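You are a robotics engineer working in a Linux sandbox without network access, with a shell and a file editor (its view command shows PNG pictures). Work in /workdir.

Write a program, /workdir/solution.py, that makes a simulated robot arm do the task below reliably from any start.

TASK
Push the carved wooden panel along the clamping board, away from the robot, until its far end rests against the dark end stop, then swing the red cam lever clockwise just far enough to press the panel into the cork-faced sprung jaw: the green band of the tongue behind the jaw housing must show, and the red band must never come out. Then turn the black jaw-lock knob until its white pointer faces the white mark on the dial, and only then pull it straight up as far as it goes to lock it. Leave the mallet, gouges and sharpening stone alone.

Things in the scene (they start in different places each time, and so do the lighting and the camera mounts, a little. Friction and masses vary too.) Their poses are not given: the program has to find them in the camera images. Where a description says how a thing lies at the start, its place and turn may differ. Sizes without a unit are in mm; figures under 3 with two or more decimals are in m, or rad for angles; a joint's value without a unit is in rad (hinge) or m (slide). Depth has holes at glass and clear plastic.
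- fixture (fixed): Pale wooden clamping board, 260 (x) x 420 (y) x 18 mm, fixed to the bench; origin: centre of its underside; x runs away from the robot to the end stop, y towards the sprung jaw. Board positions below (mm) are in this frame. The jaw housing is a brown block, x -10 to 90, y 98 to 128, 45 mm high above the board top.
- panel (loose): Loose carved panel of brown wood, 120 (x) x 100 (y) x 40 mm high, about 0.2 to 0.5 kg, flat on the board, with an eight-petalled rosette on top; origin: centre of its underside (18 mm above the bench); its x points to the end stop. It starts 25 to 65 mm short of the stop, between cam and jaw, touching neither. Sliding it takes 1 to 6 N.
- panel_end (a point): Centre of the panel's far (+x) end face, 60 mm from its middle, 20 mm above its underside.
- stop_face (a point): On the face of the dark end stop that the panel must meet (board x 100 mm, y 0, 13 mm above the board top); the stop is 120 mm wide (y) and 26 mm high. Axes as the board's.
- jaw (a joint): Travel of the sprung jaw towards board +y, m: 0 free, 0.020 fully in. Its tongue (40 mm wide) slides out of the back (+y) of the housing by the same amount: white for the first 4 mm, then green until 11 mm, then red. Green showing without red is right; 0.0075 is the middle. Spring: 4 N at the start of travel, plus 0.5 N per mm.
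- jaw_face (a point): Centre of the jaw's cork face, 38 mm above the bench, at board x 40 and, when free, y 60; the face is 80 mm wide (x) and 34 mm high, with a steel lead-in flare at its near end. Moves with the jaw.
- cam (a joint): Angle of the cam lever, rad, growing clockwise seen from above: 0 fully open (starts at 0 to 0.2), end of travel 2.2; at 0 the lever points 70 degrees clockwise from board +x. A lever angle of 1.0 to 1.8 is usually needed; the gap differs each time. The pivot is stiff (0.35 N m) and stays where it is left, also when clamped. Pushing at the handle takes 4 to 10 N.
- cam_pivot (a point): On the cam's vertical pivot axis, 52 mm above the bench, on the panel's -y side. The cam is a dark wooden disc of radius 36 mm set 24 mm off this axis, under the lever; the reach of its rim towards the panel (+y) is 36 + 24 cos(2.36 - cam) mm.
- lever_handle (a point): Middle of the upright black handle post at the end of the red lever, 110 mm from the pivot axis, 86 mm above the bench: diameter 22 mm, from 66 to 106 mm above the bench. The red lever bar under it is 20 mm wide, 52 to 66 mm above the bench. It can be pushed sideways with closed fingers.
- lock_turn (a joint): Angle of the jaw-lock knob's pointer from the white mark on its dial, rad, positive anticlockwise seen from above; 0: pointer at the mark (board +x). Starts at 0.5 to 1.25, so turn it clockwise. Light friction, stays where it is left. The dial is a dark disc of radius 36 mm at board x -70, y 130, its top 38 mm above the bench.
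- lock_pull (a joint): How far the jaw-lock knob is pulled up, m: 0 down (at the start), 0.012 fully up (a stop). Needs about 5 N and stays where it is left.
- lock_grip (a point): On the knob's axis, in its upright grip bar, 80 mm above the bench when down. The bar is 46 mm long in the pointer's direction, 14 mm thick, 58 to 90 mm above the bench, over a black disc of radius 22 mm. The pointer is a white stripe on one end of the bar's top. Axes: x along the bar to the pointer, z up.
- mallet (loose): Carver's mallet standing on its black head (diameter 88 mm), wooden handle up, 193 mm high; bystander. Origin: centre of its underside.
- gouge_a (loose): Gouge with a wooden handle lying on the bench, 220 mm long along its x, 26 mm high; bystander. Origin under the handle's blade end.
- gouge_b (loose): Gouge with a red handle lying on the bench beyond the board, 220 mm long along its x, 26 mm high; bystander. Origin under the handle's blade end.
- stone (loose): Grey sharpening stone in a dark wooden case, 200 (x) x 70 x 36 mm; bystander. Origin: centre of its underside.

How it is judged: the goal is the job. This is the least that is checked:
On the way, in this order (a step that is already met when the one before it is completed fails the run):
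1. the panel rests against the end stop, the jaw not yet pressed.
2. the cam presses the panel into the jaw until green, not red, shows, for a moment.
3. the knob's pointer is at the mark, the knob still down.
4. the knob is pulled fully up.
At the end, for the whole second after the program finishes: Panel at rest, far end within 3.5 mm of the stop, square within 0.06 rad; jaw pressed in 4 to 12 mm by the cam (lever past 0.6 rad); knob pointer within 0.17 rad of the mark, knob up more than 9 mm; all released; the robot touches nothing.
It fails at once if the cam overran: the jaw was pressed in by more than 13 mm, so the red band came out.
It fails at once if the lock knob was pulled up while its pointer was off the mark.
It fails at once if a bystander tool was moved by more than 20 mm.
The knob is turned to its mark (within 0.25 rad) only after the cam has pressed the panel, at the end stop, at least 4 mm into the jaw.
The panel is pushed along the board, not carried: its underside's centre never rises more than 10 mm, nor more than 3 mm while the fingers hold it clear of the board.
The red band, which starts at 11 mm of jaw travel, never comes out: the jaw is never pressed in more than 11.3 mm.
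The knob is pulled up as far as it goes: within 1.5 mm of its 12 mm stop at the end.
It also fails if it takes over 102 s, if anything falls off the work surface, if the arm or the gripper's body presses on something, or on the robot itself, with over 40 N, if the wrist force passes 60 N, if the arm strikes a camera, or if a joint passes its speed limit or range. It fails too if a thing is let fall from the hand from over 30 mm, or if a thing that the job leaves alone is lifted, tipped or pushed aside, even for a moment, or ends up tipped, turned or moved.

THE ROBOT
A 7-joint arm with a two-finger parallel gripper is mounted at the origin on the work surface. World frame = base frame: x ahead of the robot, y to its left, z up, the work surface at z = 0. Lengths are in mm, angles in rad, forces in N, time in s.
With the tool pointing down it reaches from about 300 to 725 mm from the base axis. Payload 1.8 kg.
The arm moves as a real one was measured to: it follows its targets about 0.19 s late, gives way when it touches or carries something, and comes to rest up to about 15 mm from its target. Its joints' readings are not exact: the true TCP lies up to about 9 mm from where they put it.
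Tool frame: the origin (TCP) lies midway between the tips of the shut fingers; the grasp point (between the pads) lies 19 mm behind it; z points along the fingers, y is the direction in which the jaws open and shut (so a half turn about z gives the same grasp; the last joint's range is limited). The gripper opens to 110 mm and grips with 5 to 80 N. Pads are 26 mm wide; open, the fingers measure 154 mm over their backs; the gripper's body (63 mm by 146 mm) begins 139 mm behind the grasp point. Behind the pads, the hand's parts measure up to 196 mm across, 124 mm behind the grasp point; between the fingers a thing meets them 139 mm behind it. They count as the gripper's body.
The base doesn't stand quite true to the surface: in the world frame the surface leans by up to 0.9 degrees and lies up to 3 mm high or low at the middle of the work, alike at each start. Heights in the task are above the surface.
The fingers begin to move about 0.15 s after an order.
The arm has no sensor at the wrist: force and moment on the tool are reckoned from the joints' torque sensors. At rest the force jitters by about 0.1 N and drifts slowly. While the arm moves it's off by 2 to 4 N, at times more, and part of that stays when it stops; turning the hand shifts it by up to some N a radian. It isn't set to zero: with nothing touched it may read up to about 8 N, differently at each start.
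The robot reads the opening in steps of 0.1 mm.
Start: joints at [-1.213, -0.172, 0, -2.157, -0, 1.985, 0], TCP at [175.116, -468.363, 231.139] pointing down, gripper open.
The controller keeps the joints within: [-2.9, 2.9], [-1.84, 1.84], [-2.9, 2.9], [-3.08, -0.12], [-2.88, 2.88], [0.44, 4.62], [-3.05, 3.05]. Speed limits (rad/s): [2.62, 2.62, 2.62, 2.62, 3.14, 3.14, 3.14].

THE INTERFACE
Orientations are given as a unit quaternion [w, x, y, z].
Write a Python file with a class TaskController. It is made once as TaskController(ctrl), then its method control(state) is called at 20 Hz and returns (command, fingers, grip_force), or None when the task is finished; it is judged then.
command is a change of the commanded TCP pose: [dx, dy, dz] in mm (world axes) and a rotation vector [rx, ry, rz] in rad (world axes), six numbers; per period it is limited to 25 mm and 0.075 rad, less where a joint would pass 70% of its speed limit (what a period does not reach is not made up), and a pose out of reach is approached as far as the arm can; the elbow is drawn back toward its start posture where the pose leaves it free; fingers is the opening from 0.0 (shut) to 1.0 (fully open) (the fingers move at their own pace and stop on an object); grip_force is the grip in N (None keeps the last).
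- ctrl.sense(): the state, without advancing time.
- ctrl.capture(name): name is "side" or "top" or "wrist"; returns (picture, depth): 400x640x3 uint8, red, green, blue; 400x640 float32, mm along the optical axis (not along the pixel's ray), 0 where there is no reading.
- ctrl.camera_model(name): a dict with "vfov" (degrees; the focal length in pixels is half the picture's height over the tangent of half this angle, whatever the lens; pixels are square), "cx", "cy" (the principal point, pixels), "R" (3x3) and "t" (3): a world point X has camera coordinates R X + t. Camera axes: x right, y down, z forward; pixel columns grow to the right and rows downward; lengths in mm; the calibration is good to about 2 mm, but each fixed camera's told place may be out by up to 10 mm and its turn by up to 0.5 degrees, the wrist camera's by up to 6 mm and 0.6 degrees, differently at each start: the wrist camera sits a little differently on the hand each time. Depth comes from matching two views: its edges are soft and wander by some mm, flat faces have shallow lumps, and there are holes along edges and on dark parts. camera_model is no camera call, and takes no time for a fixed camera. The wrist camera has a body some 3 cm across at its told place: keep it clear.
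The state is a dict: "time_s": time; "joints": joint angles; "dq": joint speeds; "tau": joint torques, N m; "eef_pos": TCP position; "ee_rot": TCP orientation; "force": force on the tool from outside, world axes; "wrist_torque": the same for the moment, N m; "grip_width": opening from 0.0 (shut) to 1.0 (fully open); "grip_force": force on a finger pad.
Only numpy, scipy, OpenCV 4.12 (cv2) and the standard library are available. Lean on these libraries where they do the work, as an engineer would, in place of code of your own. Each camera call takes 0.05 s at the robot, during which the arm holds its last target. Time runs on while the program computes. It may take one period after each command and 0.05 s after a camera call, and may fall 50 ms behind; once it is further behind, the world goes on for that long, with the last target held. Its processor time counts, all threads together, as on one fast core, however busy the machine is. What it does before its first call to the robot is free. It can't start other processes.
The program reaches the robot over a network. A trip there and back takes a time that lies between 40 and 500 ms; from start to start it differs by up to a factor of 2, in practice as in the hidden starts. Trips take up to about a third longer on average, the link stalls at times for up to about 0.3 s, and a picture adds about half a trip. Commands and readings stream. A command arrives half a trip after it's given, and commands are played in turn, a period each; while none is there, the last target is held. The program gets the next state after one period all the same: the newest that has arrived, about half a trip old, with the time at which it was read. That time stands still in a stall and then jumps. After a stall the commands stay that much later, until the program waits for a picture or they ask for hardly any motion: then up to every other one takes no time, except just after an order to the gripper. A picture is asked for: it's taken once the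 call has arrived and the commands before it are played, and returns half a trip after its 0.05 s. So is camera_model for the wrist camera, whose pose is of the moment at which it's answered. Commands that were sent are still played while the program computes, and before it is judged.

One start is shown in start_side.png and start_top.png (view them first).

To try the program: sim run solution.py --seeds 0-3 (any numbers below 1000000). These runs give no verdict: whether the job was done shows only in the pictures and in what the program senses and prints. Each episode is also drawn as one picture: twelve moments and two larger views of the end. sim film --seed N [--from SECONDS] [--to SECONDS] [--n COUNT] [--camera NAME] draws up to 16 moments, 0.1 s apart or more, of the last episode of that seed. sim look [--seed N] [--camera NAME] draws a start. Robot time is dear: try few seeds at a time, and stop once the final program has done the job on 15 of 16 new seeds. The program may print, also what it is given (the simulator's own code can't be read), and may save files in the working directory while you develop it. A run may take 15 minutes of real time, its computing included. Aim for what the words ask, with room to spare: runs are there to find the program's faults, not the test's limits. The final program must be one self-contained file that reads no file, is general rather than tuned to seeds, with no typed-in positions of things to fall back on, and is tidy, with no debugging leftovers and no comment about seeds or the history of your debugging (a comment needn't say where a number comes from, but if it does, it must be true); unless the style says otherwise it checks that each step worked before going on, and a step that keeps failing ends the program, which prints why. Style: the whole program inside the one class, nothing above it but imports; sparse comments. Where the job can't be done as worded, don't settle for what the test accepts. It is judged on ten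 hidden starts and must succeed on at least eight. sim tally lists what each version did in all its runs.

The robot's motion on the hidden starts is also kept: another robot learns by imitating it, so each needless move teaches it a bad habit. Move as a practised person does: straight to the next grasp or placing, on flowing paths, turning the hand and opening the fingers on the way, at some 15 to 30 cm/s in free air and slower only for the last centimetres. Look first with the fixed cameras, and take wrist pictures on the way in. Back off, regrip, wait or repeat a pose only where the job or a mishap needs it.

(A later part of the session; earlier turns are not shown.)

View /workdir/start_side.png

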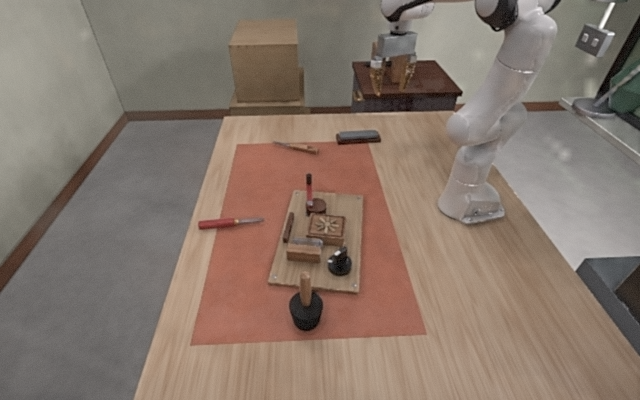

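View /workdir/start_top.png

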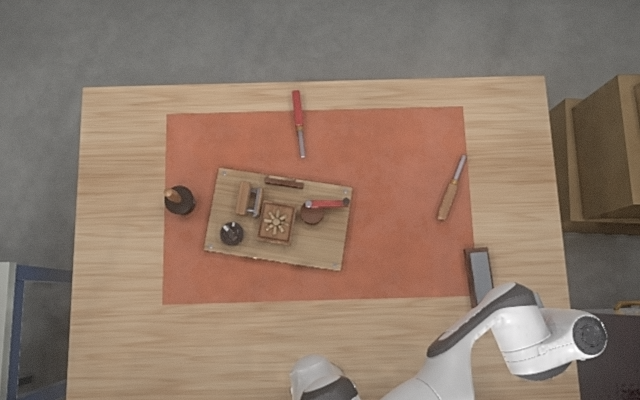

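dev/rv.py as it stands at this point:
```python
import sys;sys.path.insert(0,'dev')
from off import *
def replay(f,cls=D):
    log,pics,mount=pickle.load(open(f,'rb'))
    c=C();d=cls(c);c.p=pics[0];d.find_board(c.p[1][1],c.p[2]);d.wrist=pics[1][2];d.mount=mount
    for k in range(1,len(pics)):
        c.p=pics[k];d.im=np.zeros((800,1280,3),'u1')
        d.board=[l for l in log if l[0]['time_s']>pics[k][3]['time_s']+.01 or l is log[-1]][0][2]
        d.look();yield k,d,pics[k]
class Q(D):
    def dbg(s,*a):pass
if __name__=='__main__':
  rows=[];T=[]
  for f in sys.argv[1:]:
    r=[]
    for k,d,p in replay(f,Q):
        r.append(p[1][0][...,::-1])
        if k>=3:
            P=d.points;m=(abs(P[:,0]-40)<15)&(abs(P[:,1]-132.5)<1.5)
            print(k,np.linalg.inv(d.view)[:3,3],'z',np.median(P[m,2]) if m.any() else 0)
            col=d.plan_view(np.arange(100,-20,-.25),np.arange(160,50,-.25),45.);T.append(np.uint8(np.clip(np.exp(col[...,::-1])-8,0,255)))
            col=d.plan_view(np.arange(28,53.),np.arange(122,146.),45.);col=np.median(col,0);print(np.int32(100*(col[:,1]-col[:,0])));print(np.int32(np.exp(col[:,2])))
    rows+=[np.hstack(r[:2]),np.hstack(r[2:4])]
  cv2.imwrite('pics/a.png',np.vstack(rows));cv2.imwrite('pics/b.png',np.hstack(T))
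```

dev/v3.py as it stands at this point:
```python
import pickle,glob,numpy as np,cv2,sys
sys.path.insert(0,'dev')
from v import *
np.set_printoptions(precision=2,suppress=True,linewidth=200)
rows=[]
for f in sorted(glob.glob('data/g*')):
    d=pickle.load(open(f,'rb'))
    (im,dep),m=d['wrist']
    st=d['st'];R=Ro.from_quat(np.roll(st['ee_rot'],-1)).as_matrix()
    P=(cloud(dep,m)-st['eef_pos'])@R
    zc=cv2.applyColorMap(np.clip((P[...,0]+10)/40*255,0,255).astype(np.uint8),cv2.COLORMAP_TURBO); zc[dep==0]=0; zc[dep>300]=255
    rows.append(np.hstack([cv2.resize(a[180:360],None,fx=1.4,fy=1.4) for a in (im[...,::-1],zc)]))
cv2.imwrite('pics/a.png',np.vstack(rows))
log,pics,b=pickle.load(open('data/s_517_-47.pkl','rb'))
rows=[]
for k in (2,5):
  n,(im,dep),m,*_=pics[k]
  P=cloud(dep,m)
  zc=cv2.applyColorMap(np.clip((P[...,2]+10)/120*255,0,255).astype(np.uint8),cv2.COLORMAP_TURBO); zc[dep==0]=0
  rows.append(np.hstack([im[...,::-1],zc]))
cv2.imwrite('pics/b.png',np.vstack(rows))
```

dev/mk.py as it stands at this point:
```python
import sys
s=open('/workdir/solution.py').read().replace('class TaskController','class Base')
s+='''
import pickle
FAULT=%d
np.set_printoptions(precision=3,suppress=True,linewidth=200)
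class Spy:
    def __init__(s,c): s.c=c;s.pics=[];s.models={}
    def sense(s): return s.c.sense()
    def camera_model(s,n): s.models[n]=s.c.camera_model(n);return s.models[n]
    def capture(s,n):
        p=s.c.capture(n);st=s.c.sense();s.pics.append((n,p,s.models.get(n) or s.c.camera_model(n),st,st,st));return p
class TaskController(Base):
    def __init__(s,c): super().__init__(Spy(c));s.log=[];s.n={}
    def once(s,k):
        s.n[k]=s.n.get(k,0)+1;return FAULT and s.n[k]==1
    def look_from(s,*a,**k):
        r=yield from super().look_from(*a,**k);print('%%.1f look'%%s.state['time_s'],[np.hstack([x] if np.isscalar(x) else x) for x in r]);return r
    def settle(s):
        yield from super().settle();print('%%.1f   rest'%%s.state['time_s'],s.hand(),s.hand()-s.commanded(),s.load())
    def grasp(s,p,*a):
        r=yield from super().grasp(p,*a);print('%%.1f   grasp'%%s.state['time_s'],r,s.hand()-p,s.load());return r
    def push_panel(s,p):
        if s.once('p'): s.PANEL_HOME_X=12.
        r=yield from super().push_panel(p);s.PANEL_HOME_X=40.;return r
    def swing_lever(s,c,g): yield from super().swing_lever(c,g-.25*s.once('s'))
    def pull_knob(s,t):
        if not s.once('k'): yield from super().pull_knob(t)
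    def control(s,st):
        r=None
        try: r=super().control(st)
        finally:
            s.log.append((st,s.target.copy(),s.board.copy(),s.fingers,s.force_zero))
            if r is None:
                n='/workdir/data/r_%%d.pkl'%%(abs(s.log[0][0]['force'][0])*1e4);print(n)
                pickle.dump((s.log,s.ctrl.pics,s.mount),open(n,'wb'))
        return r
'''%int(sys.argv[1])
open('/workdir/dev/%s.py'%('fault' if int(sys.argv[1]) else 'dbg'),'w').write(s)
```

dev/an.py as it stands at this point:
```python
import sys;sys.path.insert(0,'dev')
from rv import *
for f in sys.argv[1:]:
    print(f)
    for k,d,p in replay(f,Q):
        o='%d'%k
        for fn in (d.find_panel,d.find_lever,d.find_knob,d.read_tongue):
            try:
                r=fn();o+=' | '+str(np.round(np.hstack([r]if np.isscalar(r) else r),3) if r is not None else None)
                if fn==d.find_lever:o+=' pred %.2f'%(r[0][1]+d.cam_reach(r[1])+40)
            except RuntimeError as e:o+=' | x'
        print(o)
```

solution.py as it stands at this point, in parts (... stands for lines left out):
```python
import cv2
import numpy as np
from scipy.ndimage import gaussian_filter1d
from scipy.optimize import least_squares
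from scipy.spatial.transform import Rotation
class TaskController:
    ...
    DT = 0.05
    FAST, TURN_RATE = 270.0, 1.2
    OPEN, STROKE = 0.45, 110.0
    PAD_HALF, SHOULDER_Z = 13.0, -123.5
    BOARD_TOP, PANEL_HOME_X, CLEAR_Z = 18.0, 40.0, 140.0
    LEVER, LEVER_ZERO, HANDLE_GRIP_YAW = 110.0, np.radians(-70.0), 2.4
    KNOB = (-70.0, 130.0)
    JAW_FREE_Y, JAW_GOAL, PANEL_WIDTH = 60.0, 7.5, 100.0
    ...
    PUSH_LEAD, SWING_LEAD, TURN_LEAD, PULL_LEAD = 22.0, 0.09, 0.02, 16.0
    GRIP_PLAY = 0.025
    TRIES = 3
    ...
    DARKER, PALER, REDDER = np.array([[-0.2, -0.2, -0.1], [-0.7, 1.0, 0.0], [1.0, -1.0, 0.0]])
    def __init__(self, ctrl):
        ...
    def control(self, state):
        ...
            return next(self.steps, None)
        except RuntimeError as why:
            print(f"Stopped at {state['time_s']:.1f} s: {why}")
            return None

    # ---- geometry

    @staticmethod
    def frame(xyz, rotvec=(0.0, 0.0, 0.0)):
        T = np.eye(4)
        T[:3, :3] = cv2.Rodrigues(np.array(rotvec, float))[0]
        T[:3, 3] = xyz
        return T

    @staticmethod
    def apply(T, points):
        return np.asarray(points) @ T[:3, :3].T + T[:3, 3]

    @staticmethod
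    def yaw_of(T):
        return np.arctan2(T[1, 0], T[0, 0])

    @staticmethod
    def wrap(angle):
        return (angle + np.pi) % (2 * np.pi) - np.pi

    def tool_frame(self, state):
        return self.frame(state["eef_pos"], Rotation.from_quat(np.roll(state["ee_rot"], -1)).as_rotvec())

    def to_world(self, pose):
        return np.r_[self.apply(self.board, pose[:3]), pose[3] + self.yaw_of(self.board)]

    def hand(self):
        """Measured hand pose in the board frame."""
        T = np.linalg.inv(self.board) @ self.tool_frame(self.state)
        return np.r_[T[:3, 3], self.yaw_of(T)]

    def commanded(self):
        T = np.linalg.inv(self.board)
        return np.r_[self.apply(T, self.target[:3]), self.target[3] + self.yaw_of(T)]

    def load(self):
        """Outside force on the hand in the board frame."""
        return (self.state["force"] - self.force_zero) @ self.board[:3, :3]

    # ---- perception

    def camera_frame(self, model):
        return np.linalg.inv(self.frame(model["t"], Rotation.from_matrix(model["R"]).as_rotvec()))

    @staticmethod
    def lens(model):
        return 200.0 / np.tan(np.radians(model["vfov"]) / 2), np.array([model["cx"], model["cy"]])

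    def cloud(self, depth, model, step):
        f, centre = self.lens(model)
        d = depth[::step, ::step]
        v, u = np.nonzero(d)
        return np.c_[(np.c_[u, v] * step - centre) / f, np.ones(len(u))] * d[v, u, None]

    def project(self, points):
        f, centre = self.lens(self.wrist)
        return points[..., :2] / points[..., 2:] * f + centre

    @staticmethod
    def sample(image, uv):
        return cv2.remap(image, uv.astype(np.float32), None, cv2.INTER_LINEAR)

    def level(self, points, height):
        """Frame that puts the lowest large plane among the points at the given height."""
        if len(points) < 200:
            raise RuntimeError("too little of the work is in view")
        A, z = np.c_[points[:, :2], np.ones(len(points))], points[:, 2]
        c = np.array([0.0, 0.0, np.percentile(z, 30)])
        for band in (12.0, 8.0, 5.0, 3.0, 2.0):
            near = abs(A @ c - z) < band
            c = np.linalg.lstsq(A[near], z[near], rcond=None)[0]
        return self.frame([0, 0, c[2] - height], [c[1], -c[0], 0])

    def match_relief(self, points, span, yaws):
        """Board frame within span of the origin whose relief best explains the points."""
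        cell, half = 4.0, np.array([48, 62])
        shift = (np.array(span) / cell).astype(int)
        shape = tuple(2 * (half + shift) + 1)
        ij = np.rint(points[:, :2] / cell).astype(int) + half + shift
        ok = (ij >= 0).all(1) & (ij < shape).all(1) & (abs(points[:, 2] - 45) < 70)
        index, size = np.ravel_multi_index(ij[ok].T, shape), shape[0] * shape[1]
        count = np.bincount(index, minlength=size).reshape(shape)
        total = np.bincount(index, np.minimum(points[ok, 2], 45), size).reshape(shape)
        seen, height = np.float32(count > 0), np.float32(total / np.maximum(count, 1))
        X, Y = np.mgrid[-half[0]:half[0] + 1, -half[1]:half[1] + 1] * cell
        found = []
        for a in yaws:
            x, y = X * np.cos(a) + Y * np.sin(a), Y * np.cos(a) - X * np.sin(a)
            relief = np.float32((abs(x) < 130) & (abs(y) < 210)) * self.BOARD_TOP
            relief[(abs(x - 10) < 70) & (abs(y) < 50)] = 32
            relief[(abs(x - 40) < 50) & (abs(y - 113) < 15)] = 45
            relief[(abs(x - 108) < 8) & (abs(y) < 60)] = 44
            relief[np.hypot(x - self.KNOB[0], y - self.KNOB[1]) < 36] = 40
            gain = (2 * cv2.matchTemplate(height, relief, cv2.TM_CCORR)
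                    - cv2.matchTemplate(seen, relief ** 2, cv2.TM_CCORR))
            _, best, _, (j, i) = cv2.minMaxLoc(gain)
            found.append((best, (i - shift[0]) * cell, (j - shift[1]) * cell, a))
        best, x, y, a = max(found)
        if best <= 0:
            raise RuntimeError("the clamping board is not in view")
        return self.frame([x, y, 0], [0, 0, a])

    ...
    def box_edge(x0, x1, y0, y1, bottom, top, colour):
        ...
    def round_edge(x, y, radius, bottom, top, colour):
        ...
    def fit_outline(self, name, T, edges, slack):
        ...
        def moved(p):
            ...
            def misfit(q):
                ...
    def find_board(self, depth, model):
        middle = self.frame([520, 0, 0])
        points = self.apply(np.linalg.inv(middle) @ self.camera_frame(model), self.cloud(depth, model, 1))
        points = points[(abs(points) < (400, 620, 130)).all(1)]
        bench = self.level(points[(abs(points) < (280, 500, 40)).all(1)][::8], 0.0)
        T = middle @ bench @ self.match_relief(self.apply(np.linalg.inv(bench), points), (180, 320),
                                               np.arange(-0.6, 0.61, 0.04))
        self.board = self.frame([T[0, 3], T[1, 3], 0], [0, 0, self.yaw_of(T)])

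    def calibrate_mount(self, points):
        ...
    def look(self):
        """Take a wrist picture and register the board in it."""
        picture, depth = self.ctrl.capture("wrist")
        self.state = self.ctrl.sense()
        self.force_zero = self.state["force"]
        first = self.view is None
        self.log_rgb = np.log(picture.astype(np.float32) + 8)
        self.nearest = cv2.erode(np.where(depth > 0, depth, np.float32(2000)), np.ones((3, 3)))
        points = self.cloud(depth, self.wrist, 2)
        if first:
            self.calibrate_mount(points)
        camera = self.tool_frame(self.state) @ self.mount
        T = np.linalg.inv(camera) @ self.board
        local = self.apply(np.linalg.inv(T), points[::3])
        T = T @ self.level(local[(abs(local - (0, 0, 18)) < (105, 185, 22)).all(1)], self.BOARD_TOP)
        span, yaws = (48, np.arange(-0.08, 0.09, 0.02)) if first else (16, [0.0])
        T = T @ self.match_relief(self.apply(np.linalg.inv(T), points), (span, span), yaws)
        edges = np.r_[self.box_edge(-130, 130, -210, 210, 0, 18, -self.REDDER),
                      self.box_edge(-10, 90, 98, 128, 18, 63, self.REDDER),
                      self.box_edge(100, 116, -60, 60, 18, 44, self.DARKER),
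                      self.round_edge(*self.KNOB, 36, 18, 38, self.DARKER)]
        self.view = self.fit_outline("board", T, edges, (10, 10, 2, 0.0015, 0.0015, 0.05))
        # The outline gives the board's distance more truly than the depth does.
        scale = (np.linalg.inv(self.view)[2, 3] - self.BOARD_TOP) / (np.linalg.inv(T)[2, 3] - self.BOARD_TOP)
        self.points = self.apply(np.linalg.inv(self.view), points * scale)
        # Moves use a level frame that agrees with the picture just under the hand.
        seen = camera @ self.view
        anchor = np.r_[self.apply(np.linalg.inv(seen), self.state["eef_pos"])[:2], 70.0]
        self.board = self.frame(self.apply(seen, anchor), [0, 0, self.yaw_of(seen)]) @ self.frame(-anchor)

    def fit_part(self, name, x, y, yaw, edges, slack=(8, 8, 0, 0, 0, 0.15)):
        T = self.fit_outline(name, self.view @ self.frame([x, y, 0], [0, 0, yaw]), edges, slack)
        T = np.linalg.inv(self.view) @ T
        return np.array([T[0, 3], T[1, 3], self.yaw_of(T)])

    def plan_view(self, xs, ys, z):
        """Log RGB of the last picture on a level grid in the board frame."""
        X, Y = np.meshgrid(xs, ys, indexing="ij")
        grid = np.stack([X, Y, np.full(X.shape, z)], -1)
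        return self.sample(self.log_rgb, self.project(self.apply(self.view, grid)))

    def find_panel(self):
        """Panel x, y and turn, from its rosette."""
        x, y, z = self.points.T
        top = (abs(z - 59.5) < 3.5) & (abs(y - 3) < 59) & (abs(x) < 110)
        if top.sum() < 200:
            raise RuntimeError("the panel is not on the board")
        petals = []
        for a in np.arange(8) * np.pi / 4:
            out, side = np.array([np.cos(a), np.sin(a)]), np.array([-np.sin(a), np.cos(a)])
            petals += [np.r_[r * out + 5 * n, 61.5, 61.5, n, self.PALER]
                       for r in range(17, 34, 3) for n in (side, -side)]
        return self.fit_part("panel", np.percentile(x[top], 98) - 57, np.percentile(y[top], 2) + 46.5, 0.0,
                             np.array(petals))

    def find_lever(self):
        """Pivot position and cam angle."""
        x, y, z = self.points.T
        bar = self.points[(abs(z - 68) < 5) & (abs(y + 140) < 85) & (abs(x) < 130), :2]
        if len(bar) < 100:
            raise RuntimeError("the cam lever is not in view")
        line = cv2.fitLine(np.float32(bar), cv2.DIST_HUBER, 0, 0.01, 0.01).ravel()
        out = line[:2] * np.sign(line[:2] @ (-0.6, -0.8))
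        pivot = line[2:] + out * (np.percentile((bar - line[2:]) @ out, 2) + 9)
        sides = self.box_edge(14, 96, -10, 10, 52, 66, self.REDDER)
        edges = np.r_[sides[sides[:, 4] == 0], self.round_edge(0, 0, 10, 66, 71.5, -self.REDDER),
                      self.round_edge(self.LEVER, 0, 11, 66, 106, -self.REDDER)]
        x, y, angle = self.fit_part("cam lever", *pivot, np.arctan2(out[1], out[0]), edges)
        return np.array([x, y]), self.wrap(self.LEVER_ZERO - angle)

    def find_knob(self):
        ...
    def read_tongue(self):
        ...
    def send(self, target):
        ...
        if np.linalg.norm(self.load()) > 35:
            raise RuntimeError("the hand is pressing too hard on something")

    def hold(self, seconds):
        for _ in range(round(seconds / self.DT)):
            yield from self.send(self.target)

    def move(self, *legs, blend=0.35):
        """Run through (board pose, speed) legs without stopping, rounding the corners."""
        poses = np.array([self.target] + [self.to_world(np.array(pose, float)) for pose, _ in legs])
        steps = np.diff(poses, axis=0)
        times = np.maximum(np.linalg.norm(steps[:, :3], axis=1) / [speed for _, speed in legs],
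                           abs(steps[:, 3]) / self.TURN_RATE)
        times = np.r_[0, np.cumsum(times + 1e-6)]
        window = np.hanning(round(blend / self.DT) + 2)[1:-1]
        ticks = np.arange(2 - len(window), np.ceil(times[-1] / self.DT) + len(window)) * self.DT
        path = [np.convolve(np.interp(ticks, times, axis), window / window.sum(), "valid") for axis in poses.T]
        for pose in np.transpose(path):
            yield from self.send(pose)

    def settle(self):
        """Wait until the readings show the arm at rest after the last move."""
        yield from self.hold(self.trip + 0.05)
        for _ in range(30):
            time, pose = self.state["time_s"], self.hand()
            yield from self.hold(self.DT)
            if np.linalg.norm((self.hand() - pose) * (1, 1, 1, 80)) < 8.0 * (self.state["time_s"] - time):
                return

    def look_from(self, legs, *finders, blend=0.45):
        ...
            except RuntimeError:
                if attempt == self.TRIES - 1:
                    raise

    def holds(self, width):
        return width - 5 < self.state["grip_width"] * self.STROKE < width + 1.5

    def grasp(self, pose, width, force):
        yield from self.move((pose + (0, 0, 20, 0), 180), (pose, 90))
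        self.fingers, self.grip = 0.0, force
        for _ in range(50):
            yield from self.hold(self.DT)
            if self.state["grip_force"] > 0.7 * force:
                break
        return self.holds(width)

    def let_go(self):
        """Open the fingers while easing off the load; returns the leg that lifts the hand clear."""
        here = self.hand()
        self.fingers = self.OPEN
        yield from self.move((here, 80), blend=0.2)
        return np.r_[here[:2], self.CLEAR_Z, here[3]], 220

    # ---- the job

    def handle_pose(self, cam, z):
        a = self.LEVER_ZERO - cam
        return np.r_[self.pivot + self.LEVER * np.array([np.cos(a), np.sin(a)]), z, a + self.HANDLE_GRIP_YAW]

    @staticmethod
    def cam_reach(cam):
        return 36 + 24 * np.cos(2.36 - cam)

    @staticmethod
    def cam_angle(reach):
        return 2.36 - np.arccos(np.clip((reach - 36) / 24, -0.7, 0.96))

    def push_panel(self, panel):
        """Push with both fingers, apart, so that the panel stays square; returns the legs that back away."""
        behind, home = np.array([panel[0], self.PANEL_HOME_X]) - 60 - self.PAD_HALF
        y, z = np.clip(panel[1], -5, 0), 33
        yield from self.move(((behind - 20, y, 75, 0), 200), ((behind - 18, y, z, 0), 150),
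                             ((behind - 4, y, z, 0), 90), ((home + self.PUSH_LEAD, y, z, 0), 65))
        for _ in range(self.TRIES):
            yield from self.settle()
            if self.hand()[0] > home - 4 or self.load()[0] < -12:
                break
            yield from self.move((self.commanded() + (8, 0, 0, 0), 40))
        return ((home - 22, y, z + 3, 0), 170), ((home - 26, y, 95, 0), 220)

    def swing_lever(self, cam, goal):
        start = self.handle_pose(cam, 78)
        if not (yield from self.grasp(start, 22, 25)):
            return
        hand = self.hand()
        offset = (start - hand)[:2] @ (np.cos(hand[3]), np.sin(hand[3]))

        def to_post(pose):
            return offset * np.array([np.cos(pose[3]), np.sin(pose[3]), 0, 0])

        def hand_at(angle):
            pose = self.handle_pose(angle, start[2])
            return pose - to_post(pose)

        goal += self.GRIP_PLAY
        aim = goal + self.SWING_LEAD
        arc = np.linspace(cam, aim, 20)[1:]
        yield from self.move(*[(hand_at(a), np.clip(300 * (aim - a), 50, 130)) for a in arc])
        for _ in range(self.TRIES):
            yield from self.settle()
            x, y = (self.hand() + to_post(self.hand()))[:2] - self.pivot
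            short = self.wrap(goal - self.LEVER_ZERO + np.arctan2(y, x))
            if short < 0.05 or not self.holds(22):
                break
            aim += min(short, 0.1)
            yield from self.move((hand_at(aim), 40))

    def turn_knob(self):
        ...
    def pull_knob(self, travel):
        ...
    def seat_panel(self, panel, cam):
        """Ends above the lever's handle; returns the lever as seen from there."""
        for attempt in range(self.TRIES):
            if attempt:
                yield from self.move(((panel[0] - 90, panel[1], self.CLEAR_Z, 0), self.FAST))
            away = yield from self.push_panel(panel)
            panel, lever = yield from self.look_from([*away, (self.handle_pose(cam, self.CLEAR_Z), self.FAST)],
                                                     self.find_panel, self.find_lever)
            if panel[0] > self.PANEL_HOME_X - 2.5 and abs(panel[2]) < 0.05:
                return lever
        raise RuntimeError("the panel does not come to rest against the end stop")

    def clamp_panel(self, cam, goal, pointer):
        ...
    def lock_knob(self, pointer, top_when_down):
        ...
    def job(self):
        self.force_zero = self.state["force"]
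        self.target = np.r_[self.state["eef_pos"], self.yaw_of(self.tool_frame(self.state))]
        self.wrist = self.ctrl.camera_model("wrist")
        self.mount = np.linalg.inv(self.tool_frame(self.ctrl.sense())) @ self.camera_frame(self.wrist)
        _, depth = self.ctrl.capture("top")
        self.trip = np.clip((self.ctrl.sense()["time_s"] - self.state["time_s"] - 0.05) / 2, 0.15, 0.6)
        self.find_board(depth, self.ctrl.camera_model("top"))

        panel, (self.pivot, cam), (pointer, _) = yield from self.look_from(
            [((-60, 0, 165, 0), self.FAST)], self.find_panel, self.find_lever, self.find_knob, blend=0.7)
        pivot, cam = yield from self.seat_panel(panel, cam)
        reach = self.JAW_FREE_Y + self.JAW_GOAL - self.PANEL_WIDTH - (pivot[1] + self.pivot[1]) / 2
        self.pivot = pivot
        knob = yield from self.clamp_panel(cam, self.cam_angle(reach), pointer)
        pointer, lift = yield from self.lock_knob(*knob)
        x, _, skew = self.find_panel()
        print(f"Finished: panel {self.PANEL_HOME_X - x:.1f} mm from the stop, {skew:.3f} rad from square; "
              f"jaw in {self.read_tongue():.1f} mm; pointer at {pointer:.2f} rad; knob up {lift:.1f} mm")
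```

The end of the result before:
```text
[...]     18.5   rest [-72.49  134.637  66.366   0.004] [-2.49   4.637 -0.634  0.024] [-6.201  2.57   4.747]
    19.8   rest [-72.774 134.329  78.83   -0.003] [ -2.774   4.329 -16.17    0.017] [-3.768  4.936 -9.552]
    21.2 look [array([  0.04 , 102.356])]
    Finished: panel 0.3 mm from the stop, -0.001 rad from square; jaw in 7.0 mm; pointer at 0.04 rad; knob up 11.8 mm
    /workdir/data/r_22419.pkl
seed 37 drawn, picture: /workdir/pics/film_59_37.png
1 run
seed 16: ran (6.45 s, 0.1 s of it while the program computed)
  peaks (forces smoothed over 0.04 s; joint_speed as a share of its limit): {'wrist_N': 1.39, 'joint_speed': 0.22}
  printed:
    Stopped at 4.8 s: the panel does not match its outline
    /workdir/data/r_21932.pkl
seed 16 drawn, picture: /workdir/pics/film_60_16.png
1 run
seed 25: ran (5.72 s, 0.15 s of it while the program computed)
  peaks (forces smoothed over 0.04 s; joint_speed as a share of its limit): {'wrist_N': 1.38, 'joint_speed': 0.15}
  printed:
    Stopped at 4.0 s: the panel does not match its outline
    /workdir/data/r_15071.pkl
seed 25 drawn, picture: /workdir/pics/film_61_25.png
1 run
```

```bash
cd /workdir; cat > dev/pf.py <<'E'
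import sys;sys.path.insert(0,'dev')
from rv import *
T=[];I=[]
for f in sys.argv[1:]:
    for k,d,p in replay(f,Q):
        x,y,z=d.points.T;top=(abs(z - 59.5) < 3.5) & (abs(y - 3) < 59) & (abs(x) < 110)
        print(np.percentile(x[top],[2,50,98]),np.percentile(y[top],[2,50,98]))
        col=d.plan_view(np.arange(130,-110,-.5),np.arange(130,-130,-.5),60.);im=np.uint8(np.clip(np.exp(col[...,::-1])-8,0,255)).copy()
        for a,b in zip(x[top],y[top]): cv2.circle(im,(int((130-b)*2),int((130-a)*2)),0,(0,255,0))
        T.append(np.hstack([cv2.resize(p[1][0][...,::-1],(768,480)),im]));break
cv2.imwrite('pics/a.png',np.vstack(T))
E
python3 dev/pf.py data/r_21932.pkl data/r_15071.pkl
```

View /workdir/pics/a.png

```text
[-88.012 -30.775  24.318] [-53.482  -5.404  48.041]
[-97.75  -32.503  24.406] [-49.144   4.752  56.57 ]
```

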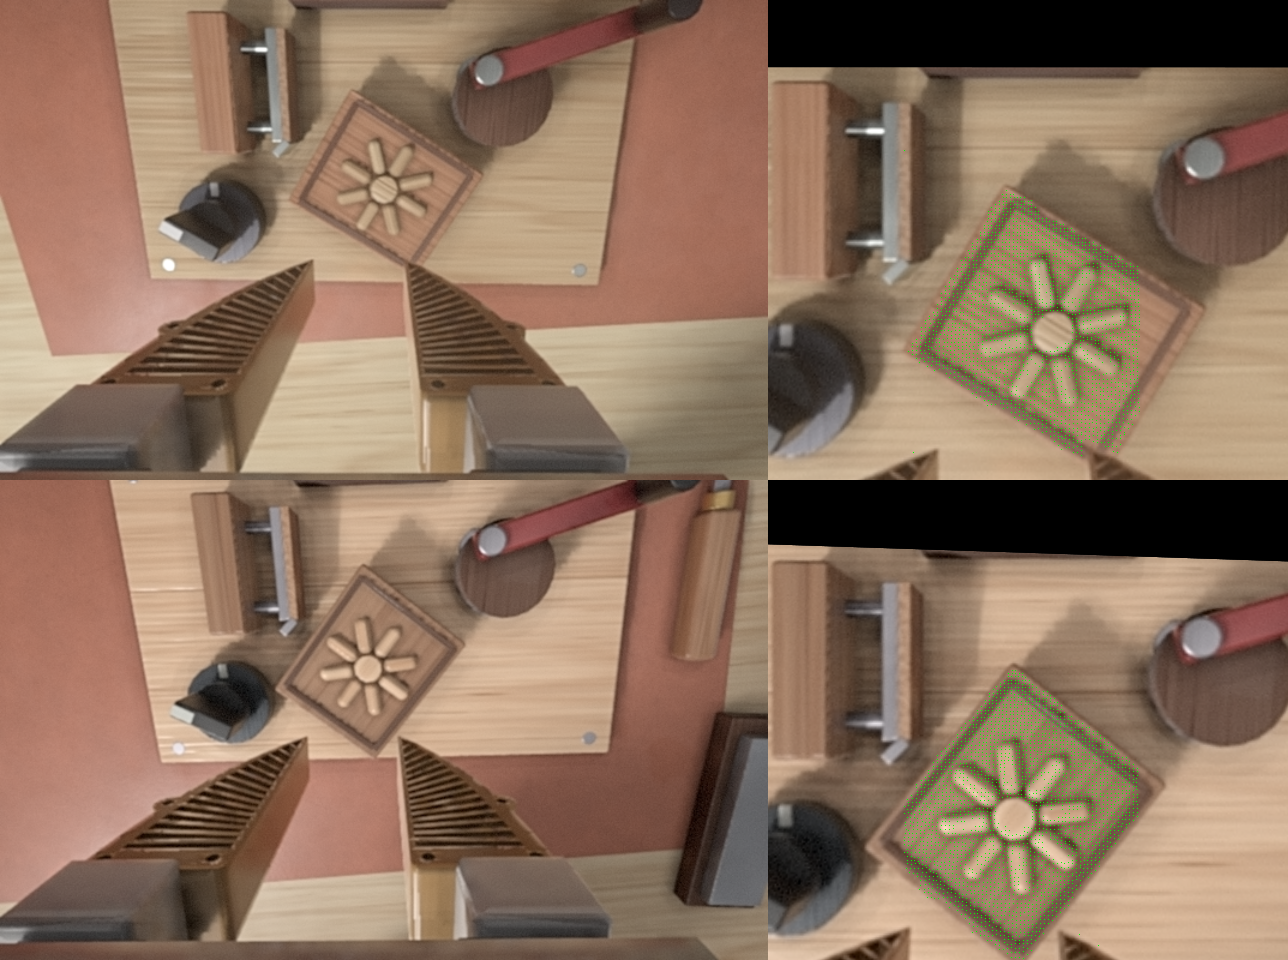

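```bash
cd /workdir; mkdir -p data/w; sed 's/class TaskController/class Base/' solution.py > dev/where.py; cat >> dev/where.py <<'E'

import pickle
class TaskController(Base):
    def control(s,st):
        p=s.ctrl.capture('top');m=s.ctrl.camera_model('top')
        k='%d'%(abs(st['force'][0])*1e5);print('KEY',k)
        pickle.dump((p,m),open('/workdir/data/w/%s.pkl'%k,'wb'))
E
sim run dev/where.py --seeds 10-69 | grep -E "^seed|KEY" | paste - - | awk '{print $2,$NF}' | tr -d : > data/w/keys
cat > dev/wv.py <<'E'
import sys;sys.path.insert(0,'dev')
from rv import *
T=[]
for l in open('data/w/keys'):
    n,k=l.split();(im,dep),m=pickle.load(open('data/w/%s.pkl'%k,'rb'))
    d=Q(None);d.find_board(dep,m);d.wrist=m;d.view=np.linalg.inv(d.camera_frame(m))@d.board;d.log_rgb=im
    c=d.plan_view(np.arange(140,-170,-1.6),np.arange(200,-200,-1.6),50.)[...,::-1].copy();cv2.putText(c,n,(2,14),0,.5,(255,255,255));T.append(c)
for j in(0,1):cv2.imwrite('pics/%s.png'%'ab'[j],np.vstack([np.hstack(T[i:i+6]) for i in range(j*30,j*30+30,6)]))
E
python3 dev/wv.py
```

View /workdir/pics/a.png

View /workdir/pics/b.png

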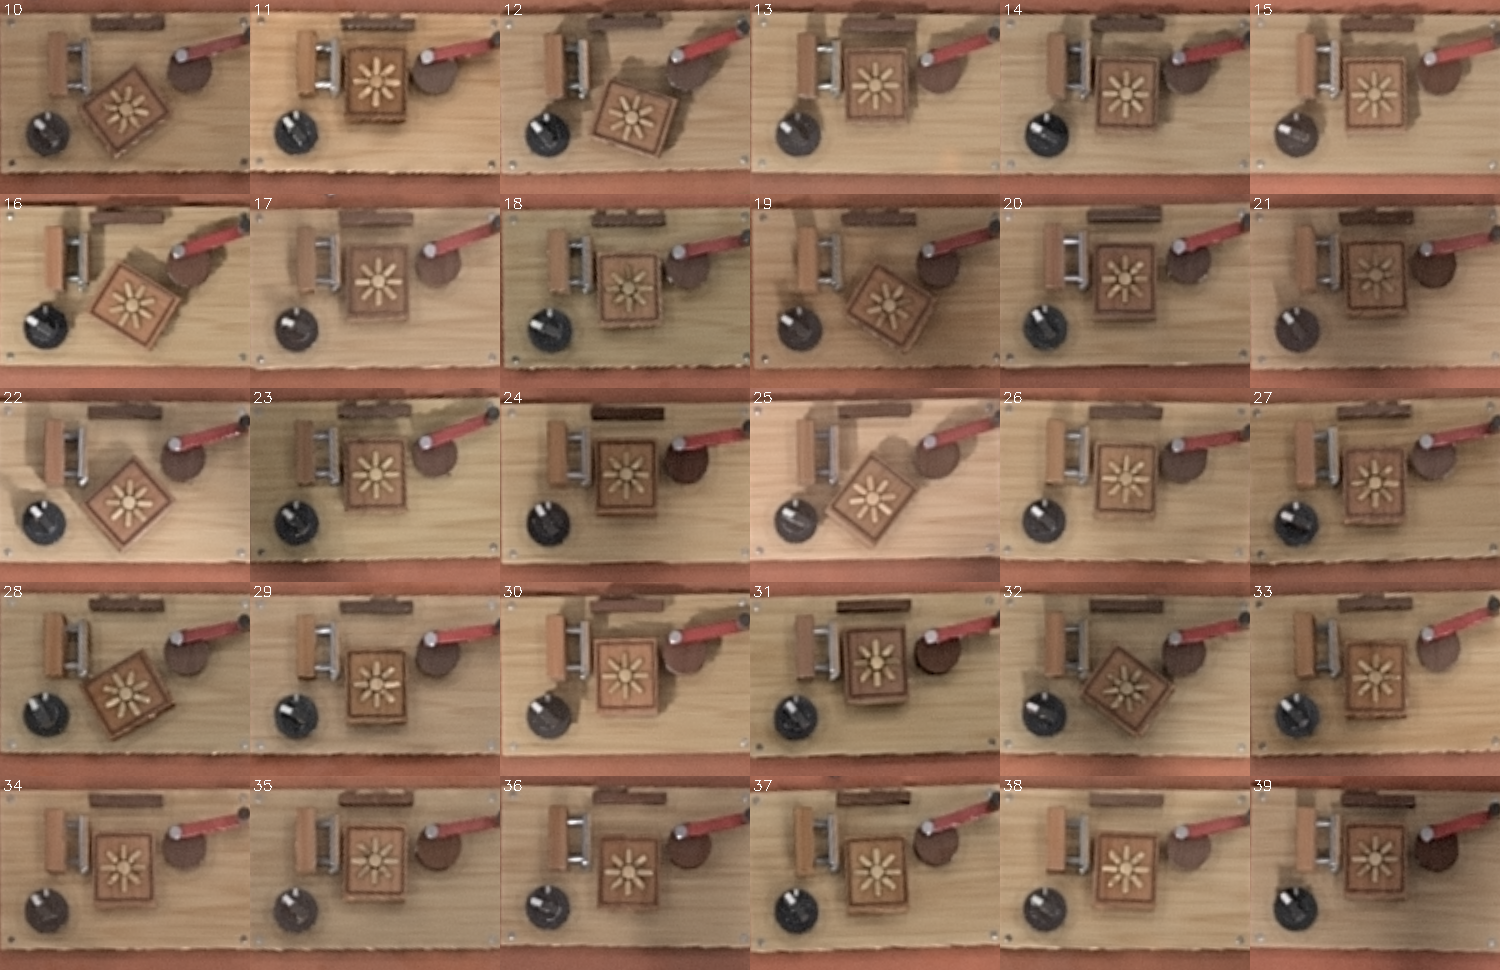

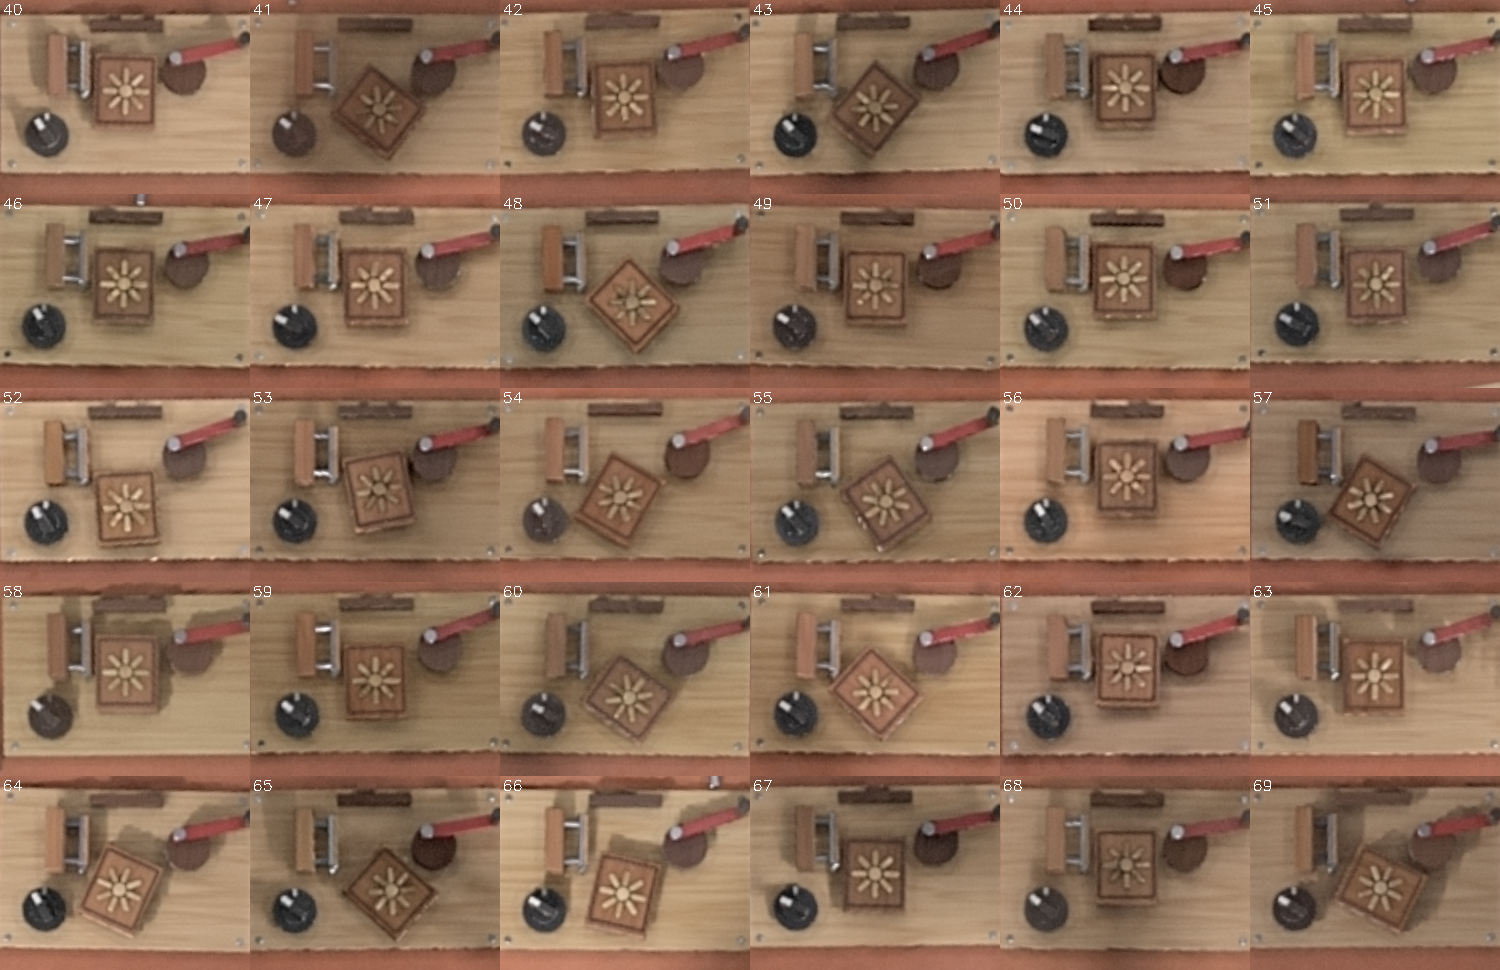

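```bash
cd /workdir; cat > dev/wc.py <<'E'
import sys;sys.path.insert(0,'dev')
from rv import *
R=[]
for l in open('data/w/keys'):
    n,k=l.split();(im,dep),m=pickle.load(open('data/w/%s.pkl'%k,'rb'))
    d=Q(None);d.find_board(dep,m);d.wrist=m;d.view=np.linalg.inv(d.camera_frame(m))@d.board;d.log_rgb=np.log(np.float32(im)+8)
    b=np.median(d.plan_view(np.arange(-110,-30,3.),np.arange(-190,-100,3.),18.).reshape(-1,3),0)
    t=np.median(d.plan_view(np.arange(-110,110,3.),np.arange(-250,-225,3.),0.).reshape(-1,3),0)
    e=b-t;R.append((e[1]-e[0],n,e))
for r in sorted(R,key=lambda r:r[0])[:12]+sorted(R,key=lambda r:r[0])[-3:]:print('%.3f'%r[0],r[1],r[2])
E
python3 dev/wc.py
```

```text
0.179 33 [0.09 0.27 0.18]
0.183 56 [0.093 0.276 0.24 ]
0.184 25 [0.217 0.401 0.373]
0.185 19 [-0.132  0.053  0.011]
0.196 60 [0.097 0.293 0.2  ]
0.196 66 [0.11  0.306 0.25 ]
0.197 11 [0.236 0.433 0.375]
0.197 68 [0.028 0.225 0.236]
0.198 61 [0.025 0.223 0.17 ]
0.210 12 [0.077 0.287 0.273]
0.211 13 [0.228 0.439 0.405]
0.212 40 [0.177 0.389 0.384]
0.293 18 [0.    0.293 0.223]
0.293 37 [0.079 0.373 0.351]
0.298 44 [0.143 0.441 0.459]
```

```bash
cd /workdir; python3 - <<'E'
s=open('solution.py').read()
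def cut(a,b,new):
    global s
    i=s.index(a);j=s.index(b,i);s=s[:i]+new+s[j:]
def rep(a,b):
    global s
    assert a in s,a
    s=s.replace(a,b)
cut("    def match_relief","    @staticmethod\n    def box_edge",'''    @staticmethod
    def match_relief(xy, heights, relief, size, cell, span, yaws):
        """The x, y (within span of zero) and yaw at which relief(x, y) best explains the heights."""
        half, shift = (np.array(size) / cell).astype(int), (np.array(span) / cell).astype(int)
        shape = tuple(2 * (half + shift) + 1)
        ij = np.rint(xy / cell).astype(int) + half + shift
        ok = (ij >= 0).all(1) & (ij < shape).all(1)
        index, cells = np.ravel_multi_index(ij[ok].T, shape), shape[0] * shape[1]
        count = np.bincount(index, minlength=cells).reshape(shape)
        total = np.bincount(index, heights[ok], cells).reshape(shape)
        seen, height = np.float32(count > 0), np.float32(total / np.maximum(count, 1))
        X, Y = np.mgrid[-half[0]:half[0] + 1, -half[1]:half[1] + 1] * cell
        found = []
        for a in yaws:
            model = np.float32(relief(X * np.cos(a) + Y * np.sin(a), Y * np.cos(a) - X * np.sin(a)))
            gain = (2 * cv2.matchTemplate(height, model, cv2.TM_CCORR)
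                    - cv2.matchTemplate(seen, model ** 2, cv2.TM_CCORR))
            _, best, _, (j, i) = cv2.minMaxLoc(gain)
            found.append((best, (i - shift[0]) * cell, (j - shift[1]) * cell, a))
        return max(found)[1:]

    def match_board(self, points, span, yaws):
        def relief(x, y):
            return np.select([np.hypot(x - self.KNOB[0], y - self.KNOB[1]) < 36,
                              (abs(x - 108) < 8) & (abs(y) < 60),
                              (abs(x - 40) < 50) & (abs(y - 113) < 15),
                              (abs(x) < 80) & (abs(y) < 50),
                              (abs(x) < 130) & (abs(y) < 210)], [40, 44, 45, 32, self.BOARD_TOP])

        points = points[abs(points[:, 2] - 45) < 70]
        x, y, yaw = self.match_relief(points[:, :2], np.minimum(points[:, 2], 45), relief, (192, 248), 4.0, span, yaws)
        return self.frame([x, y, 0], [0, 0, yaw])

''')
rep('''self.match_relief(self.apply(np.linalg.inv(bench), points), (180, 320),
                                               np''','''self.match_board(self.apply(np.linalg.inv(bench), points), (180, 320),
                                              np''')
rep("T @ self.match_relief(","T @ self.match_board(")
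cut("    def find_panel","        petals = []",'''    def find_panel(self, yaws=np.arange(-0.36, 0.37, 0.04)):
        """Panel x, y and turn: roughly from its top face, then from its rosette."""
        xy, z = self.points[self.points[:, 2] < 68, :2], self.points[self.points[:, 2] < 68, 2]
        rough = self.match_relief(xy, np.float32(z > 54), lambda x, y: (abs(x) < 60) & (abs(y) < 50),
                                  (80, 80), 2.5, (90, 50), yaws)
''')
cut('        return self.fit_part("panel"','    def find_lever','''        return self.fit_part("panel", *rough, np.array(petals))

''')
rep('''    def fit_part(self, name, x, y, yaw, edges, slack=(8, 8, 0, 0, 0, 0.15)):
        T = self.fit_outline(name, self.view @ self.frame([x, y, 0], [0, 0, yaw]), edges, slack)''','''    def fit_part(self, name, x, y, yaw, edges):
        T = self.fit_outline(name, self.view @ self.frame([x, y, 0], [0, 0, yaw]), edges, (8, 8, 0, 0, 0, 0.15))''')
cut("    def move(","    def settle",'''    def move(self, *legs, blend=0.35):
        """Run through (board pose, speed[, fingers at its end]) legs without stopping, rounding the corners."""
        poses = np.array([self.target] + [self.to_world(np.array(leg[0], float)) for leg in legs])
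        steps = np.diff(poses, axis=0)
        times = np.maximum(np.linalg.norm(steps[:, :3], axis=1) / [leg[1] for leg in legs],
                           abs(steps[:, 3]) / self.TURN_RATE)
        times = np.r_[0, np.cumsum(times + 1e-6)]
        window = np.hanning(round(blend / self.DT) + 2)[1:-1]
        ticks = np.arange(2 - len(window), np.ceil(times[-1] / self.DT) + len(window)) * self.DT
        path = [np.convolve(np.interp(ticks, times, axis), window / window.sum(), "valid") for axis in poses.T]
        for now, pose in zip(ticks[len(window) // 2:], np.transpose(path)):
            for leg, end in zip(legs, times[1:]):
                if len(leg) > 2 and now >= end:
                    self.fingers = leg[2]
            yield from self.send(pose)

''')
cut("    def grasp(","    # ---- the job",'''    def close_on(self, width, force):
        self.fingers, self.grip = 0.0, force
        for _ in range(50):
            yield from self.hold(self.DT)
            if self.state["grip_force"] > 0.7 * force:
                break
        return self.holds(width)

    def grasp(self, pose, width, force):
        yield from self.move((pose + (0, 0, 20, 0), 180), (pose, 90))
        return (yield from self.close_on(width, force))

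    def let_go(self, fingers=OPEN, height=CLEAR_Z):
        """Open the fingers while easing off the load; returns the leg that lifts the hand clear."""
        here = self.hand()
        self.fingers = fingers
        yield from self.move((here, 80), blend=0.2)
        return np.r_[here[:2], height, here[3]], 220

''')
cut("    def push_panel","        for _ in range(self.TRIES):",'''    @staticmethod
    def on_panel(panel, along, z):
        """Hand pose on the panel's long axis."""
        x, y, yaw = panel
        return np.array([x + along * np.cos(yaw), y + along * np.sin(yaw), z, yaw])

    def lined_up(self, panel):
        return abs(panel[2]) < 0.2 and abs(self.on_panel(panel, 60, 0)[1]) < 12

    def plan_turn(self, panel, cam):
        """Where along the panel to hold it, and the panel poses that square it, clear of jaw, cam and dial."""
        lobe = self.pivot + 24 * np.array([-np.sin(2.36 - cam), np.cos(2.36 - cam)])
        fixed = np.r_[np.linspace((0, 60), (80, 60), 20), np.linspace((0, 60), (-12, 70), 5),
                      np.linspace((-8, 75), (-10, 128), 12), self.round_edge(*lobe, 36, 0, 0, 0)[:, :2],
                      self.round_edge(*self.KNOB, 36, 0, 0, 0)[:, :2]]

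        def crowding(u, v, half_u, half_v, room):
            gap = np.hypot(np.maximum(abs(u) - half_u, 0), np.maximum(abs(v) - half_v, 0)).min(1)
            return np.maximum(room - gap, 0) ** 2

        plans, t = [], np.linspace(0, 1, 11)
        for x in range(-70, -25, 5):
            centres = panel[:2] + np.minimum(2.5 * t, 1)[:, None] * ((x, -3) - panel[:2])
            path = np.c_[centres, panel[2] * (1 - t)]
            d, c, s = fixed - centres[:, None], np.cos(path[:, 2:]), np.sin(path[:, 2:])
            u, v = d[..., 0] * c + d[..., 1] * s, d[..., 1] * c - d[..., 0] * s
            cost = crowding(u, v, 60, 50, 10).mean() + 0.1 * abs(x - panel[0])
            for along in range(-45, 46, 5):
                fingers = crowding(u - along, abs(v) - 61, self.PAD_HALF, 8, 12)
                plans.append((cost + fingers[0] + fingers.max() + 0.1 * abs(along), along, path))
        return min(plans, key=lambda plan: plan[0])[1:]

    def straddle(self, panel, along):
        """Lower the wide-open fingers on both sides of the panel, which leaves only 5 mm to each."""
        over = self.on_panel(panel, along, 69)
        across = np.array([-np.sin(over[3]), np.cos(over[3]), 0, 0])
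        for _ in range(self.TRIES):
            miss = (over - self.hand()) @ across
            if abs(miss) < 2:
                break
            yield from self.move((self.commanded() + miss * across, 40), blend=0.2)
            yield from self.settle()
        yield from self.move((np.r_[self.commanded()[:2], 38, self.commanded()[3]], 80))
        yield from self.hold(self.trip + 0.2)
        return self.hand()[2] < 50

    def square_panel(self, panel, cam):
        """Turn the panel flat on the board to face the stop; returns its pose and the leg that lifts the hand."""
        up = ()
        for _ in range(self.TRIES):
            along, _ = self.plan_turn(panel, cam)
            self.fingers = 1.0
            panel, = yield from self.look_from(
                [*up, (self.on_panel(panel, along, 100), 200), (self.on_panel(panel, along, 69), 150)],
                lambda: self.find_panel(panel[2] + np.arange(-0.36, 0.37, 0.04)))
            if (yield from self.straddle(panel, along)) and (yield from self.close_on(self.PANEL_WIDTH, 20)):
                hand = self.hand()
                along = (hand[:2] - panel[:2]) @ (np.cos(hand[3]), np.sin(hand[3]))
                # Bearing down a little keeps the panel on the board.
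                yield from self.move(*[(self.on_panel(p, along, hand[2] - 6), 70)
                                       for p in self.plan_turn(panel, cam)[1][1:]])
                yield from self.settle()
                panel = self.on_panel(self.hand()[[0, 1, 3]], -along, 0)[[0, 1, 3]]
            up = [(yield from self.let_go(1.0, 90))]
            if self.lined_up(panel):
                return panel, up
        raise RuntimeError("the panel cannot be turned square")

    def push_panel(self, panel, lead_in):
        """Push with both fingers, apart, so that the panel stays square; returns the legs that back away."""
        behind, z = -60 - self.PAD_HALF, 33
        home, y = self.PANEL_HOME_X + behind, np.clip(panel[1], -5, 0)
        yield from self.move(*lead_in, (self.on_panel(panel, behind - 22, 80), 200, self.OPEN),
                             (self.on_panel(panel, behind - 18, z), 150), (self.on_panel(panel, behind - 4, z), 90),
                             ((min(panel[0] + behind + 35, home), y, z, 0), 90), ((home + self.PUSH_LEAD, y, z, 0), 65))
''')
rep('''            away = yield from self.push_panel(panel)
''','''            lead_in = []
            if not self.lined_up(panel):
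                panel, lead_in = yield from self.square_panel(panel, cam)
            away = yield from self.push_panel(panel, lead_in)
''')
rep('''            [((-60, 0, 165, 0), self.FAST)], self.find_panel, self.find_lever, self.find_knob, blend=0.7)''','''            [((-60, 0, 165, 0), self.FAST)], lambda: self.find_panel(np.arange(-1.56, 1.57, 0.06)),
            self.find_lever, self.find_knob, blend=0.7)''')
rep("        pivot, cam = yield from self.seat_panel","        pivot, cam = yield from self.seat_panel")
open('solution.py','w').write(s)
s=open('dev/mk.py').read()
rep("def push_panel(s,p):","def push_panel(s,p,l):");rep("super().push_panel(p)","super().push_panel(p,l)")
rep("    def swing_lever",'''    def plan_turn(s,*a):
        r=super().plan_turn(*a);print('     plan',r[0],r[1][-1]);return r
    def straddle(s,p,a):
        print('     miss',s.hand()-s.on_panel(p,a,69))
        r=yield from super().straddle(p,a);print('%%.1f   straddle'%%s.state['time_s'],r,s.hand()-s.on_panel(p,a,38),s.load());return r
    def swing_lever''')
open('dev/mk.py','w').write(s)
E
sed -i 's/for fn in (d.find_panel,/for fn in (lambda:d.find_panel(np.arange(-1.56,1.57,.06)) if k==1 else d.find_panel(),/' dev/an.py; python3 dev/an.py data/r_* | cut -c1-60
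cat > dev/pl.py <<'E'
import sys;sys.path.insert(0,'dev')
from rv import *
d=Q(None);d.pivot=np.array([50,-80.])
for p in [(-35,-8,1.03),(-40,5,-.68),(-45,0,1.3),(-40,0,-1.1),(-25,0,.25),(-45,0,-.4),(-35,0,.7),(-45,0,-1.5)]:
    t=time.process_time();a,P=d.plan_turn(np.array(p),.1);print(p,a,P[-1],time.process_time()-t)
E
python3 dev/pl.py
```

```text
data/r_1088.pkl
1 | [-21.213   3.475  -0.014] | [ 49.984 -83.209   0.078] pr
2 | [38.847  6.968  0.003] | [ 49.304 -82.988   0.098] pred 
3 | [39.575 17.688 -0.012] | x | [ 1.22  90.611] | [6.75]
4 | [38.806 18.379 -0.004] | [ 48.585 -80.326   1.393] pred 
5 | [38.779 18.398 -0.007] | [ 48.729 -80.264   1.394] pred 
data/r_14983.pkl
1 | [ 2.552 -0.329  0.002] | [ 49.266 -82.755   0.069] pred 
2 | [39.788 -0.595  0.004] | [ 49.062 -82.15    0.067] pred 
3 | [40.51  16.706 -0.002] | [ 49.396 -82.012   1.394] pred 
4 | [40.374 17.004 -0.001] | [ 49.53  -82.312   1.364] pred 
data/r_15071.pkl
1 | [-39.018   7.198  -0.669] | [ 50.009 -84.8     0.06 ] pr
2 | x | [ 49.919 -84.803   0.055] pred -24.89 | [ 1.12  90.3
3 | x | [ 49.904 -84.922   0.058] pred -24.94 | [ 1.14  90.0
data/r_1715.pkl
1 | [-12.28    1.81   -0.022] | [ 49.848 -80.756   0.066] pr
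2 | [39.928  3.269 -0.002] | [ 48.878 -80.261   0.053] pred 
3 | [40.471 17.236  0.002] | [ 49.384 -79.191   1.298] pred 
4 | [40.501 17.536  0.001] | [ 49.692 -80.138   1.271] pred 
data/r_21932.pkl
1 | [-35.921 -12.475   1.021] | [ 49.806 -86.315   0.024] pr
2 | [-35.902 -12.482  -0.547] | [ 49.784 -86.241   0.022] pr
3 | [-36.49  -12.368  -0.527] | [ 49.928 -86.308   0.023] pr
data/r_22419.pkl
1 | [-16.237  -0.895   0.013] | [ 49.549 -82.811   0.033] pr
2 | [40.076 -2.039 -0.004] | x | x | [0.]
3 | [40.006 -2.116 -0.004] | [ 49.019 -82.508   0.062] pred 
4 | [40.034 17.313  0.001] | [ 48.485 -82.126   1.409] pred 
5 | [39.667 16.979 -0.001] | x | [  0.04  102.367] | [7.]
data/r_45890.pkl
1 | [ 7.557  1.148 -0.   ] | [ 50.105 -83.66    0.076] pred 
2 | [39.749  3.137  0.005] | [ 48.914 -82.897   0.1  ] pred 
3 | [40.555 15.61  -0.008] | [ 49.514 -82.587   1.189] pred 
4 | [40.312 16.007 -0.007] | [ 50.212 -84.594   1.366] pred 
data/r_797.pkl
1 | [-3.709  0.192  0.001] | [ 49.454 -82.995   0.059] pred 
2 | [40.231  1.455  0.004] | [ 50.055 -82.145   0.068] pred 
3 | [40.16  18.838 -0.005] | [ 49.545 -83.43    1.657] pred 
4 | [40.021 19.178 -0.002] | x | [ 0.    90.681] | [7.75]
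(-35, -8, 1.03) 10 [-60.  -3.   0.] 0.006122884999999911
(-40, 5, -0.68) 30 [-70.  -3.  -0.] 0.005744564999999868
(-45, 0, 1.3) 0 [-60.  -3.   0.] 0.006132014999999935
(-40, 0, -1.1) 5 [-55.  -3.  -0.] 0.005641266000000034
(-25, 0, 0.25) -15 [-70.  -3.   0.] 0.004938916000000182
(-45, 0, -0.4) -20 [-50.  -3.  -0.] 0.004805615999999846
(-35, 0, 0.7) 10 [-70.  -3.   0.] 0.004658907000000045
(-45, 0, -1.5) 0 [-70.  -3.  -0.] 0.004602886000000028
```

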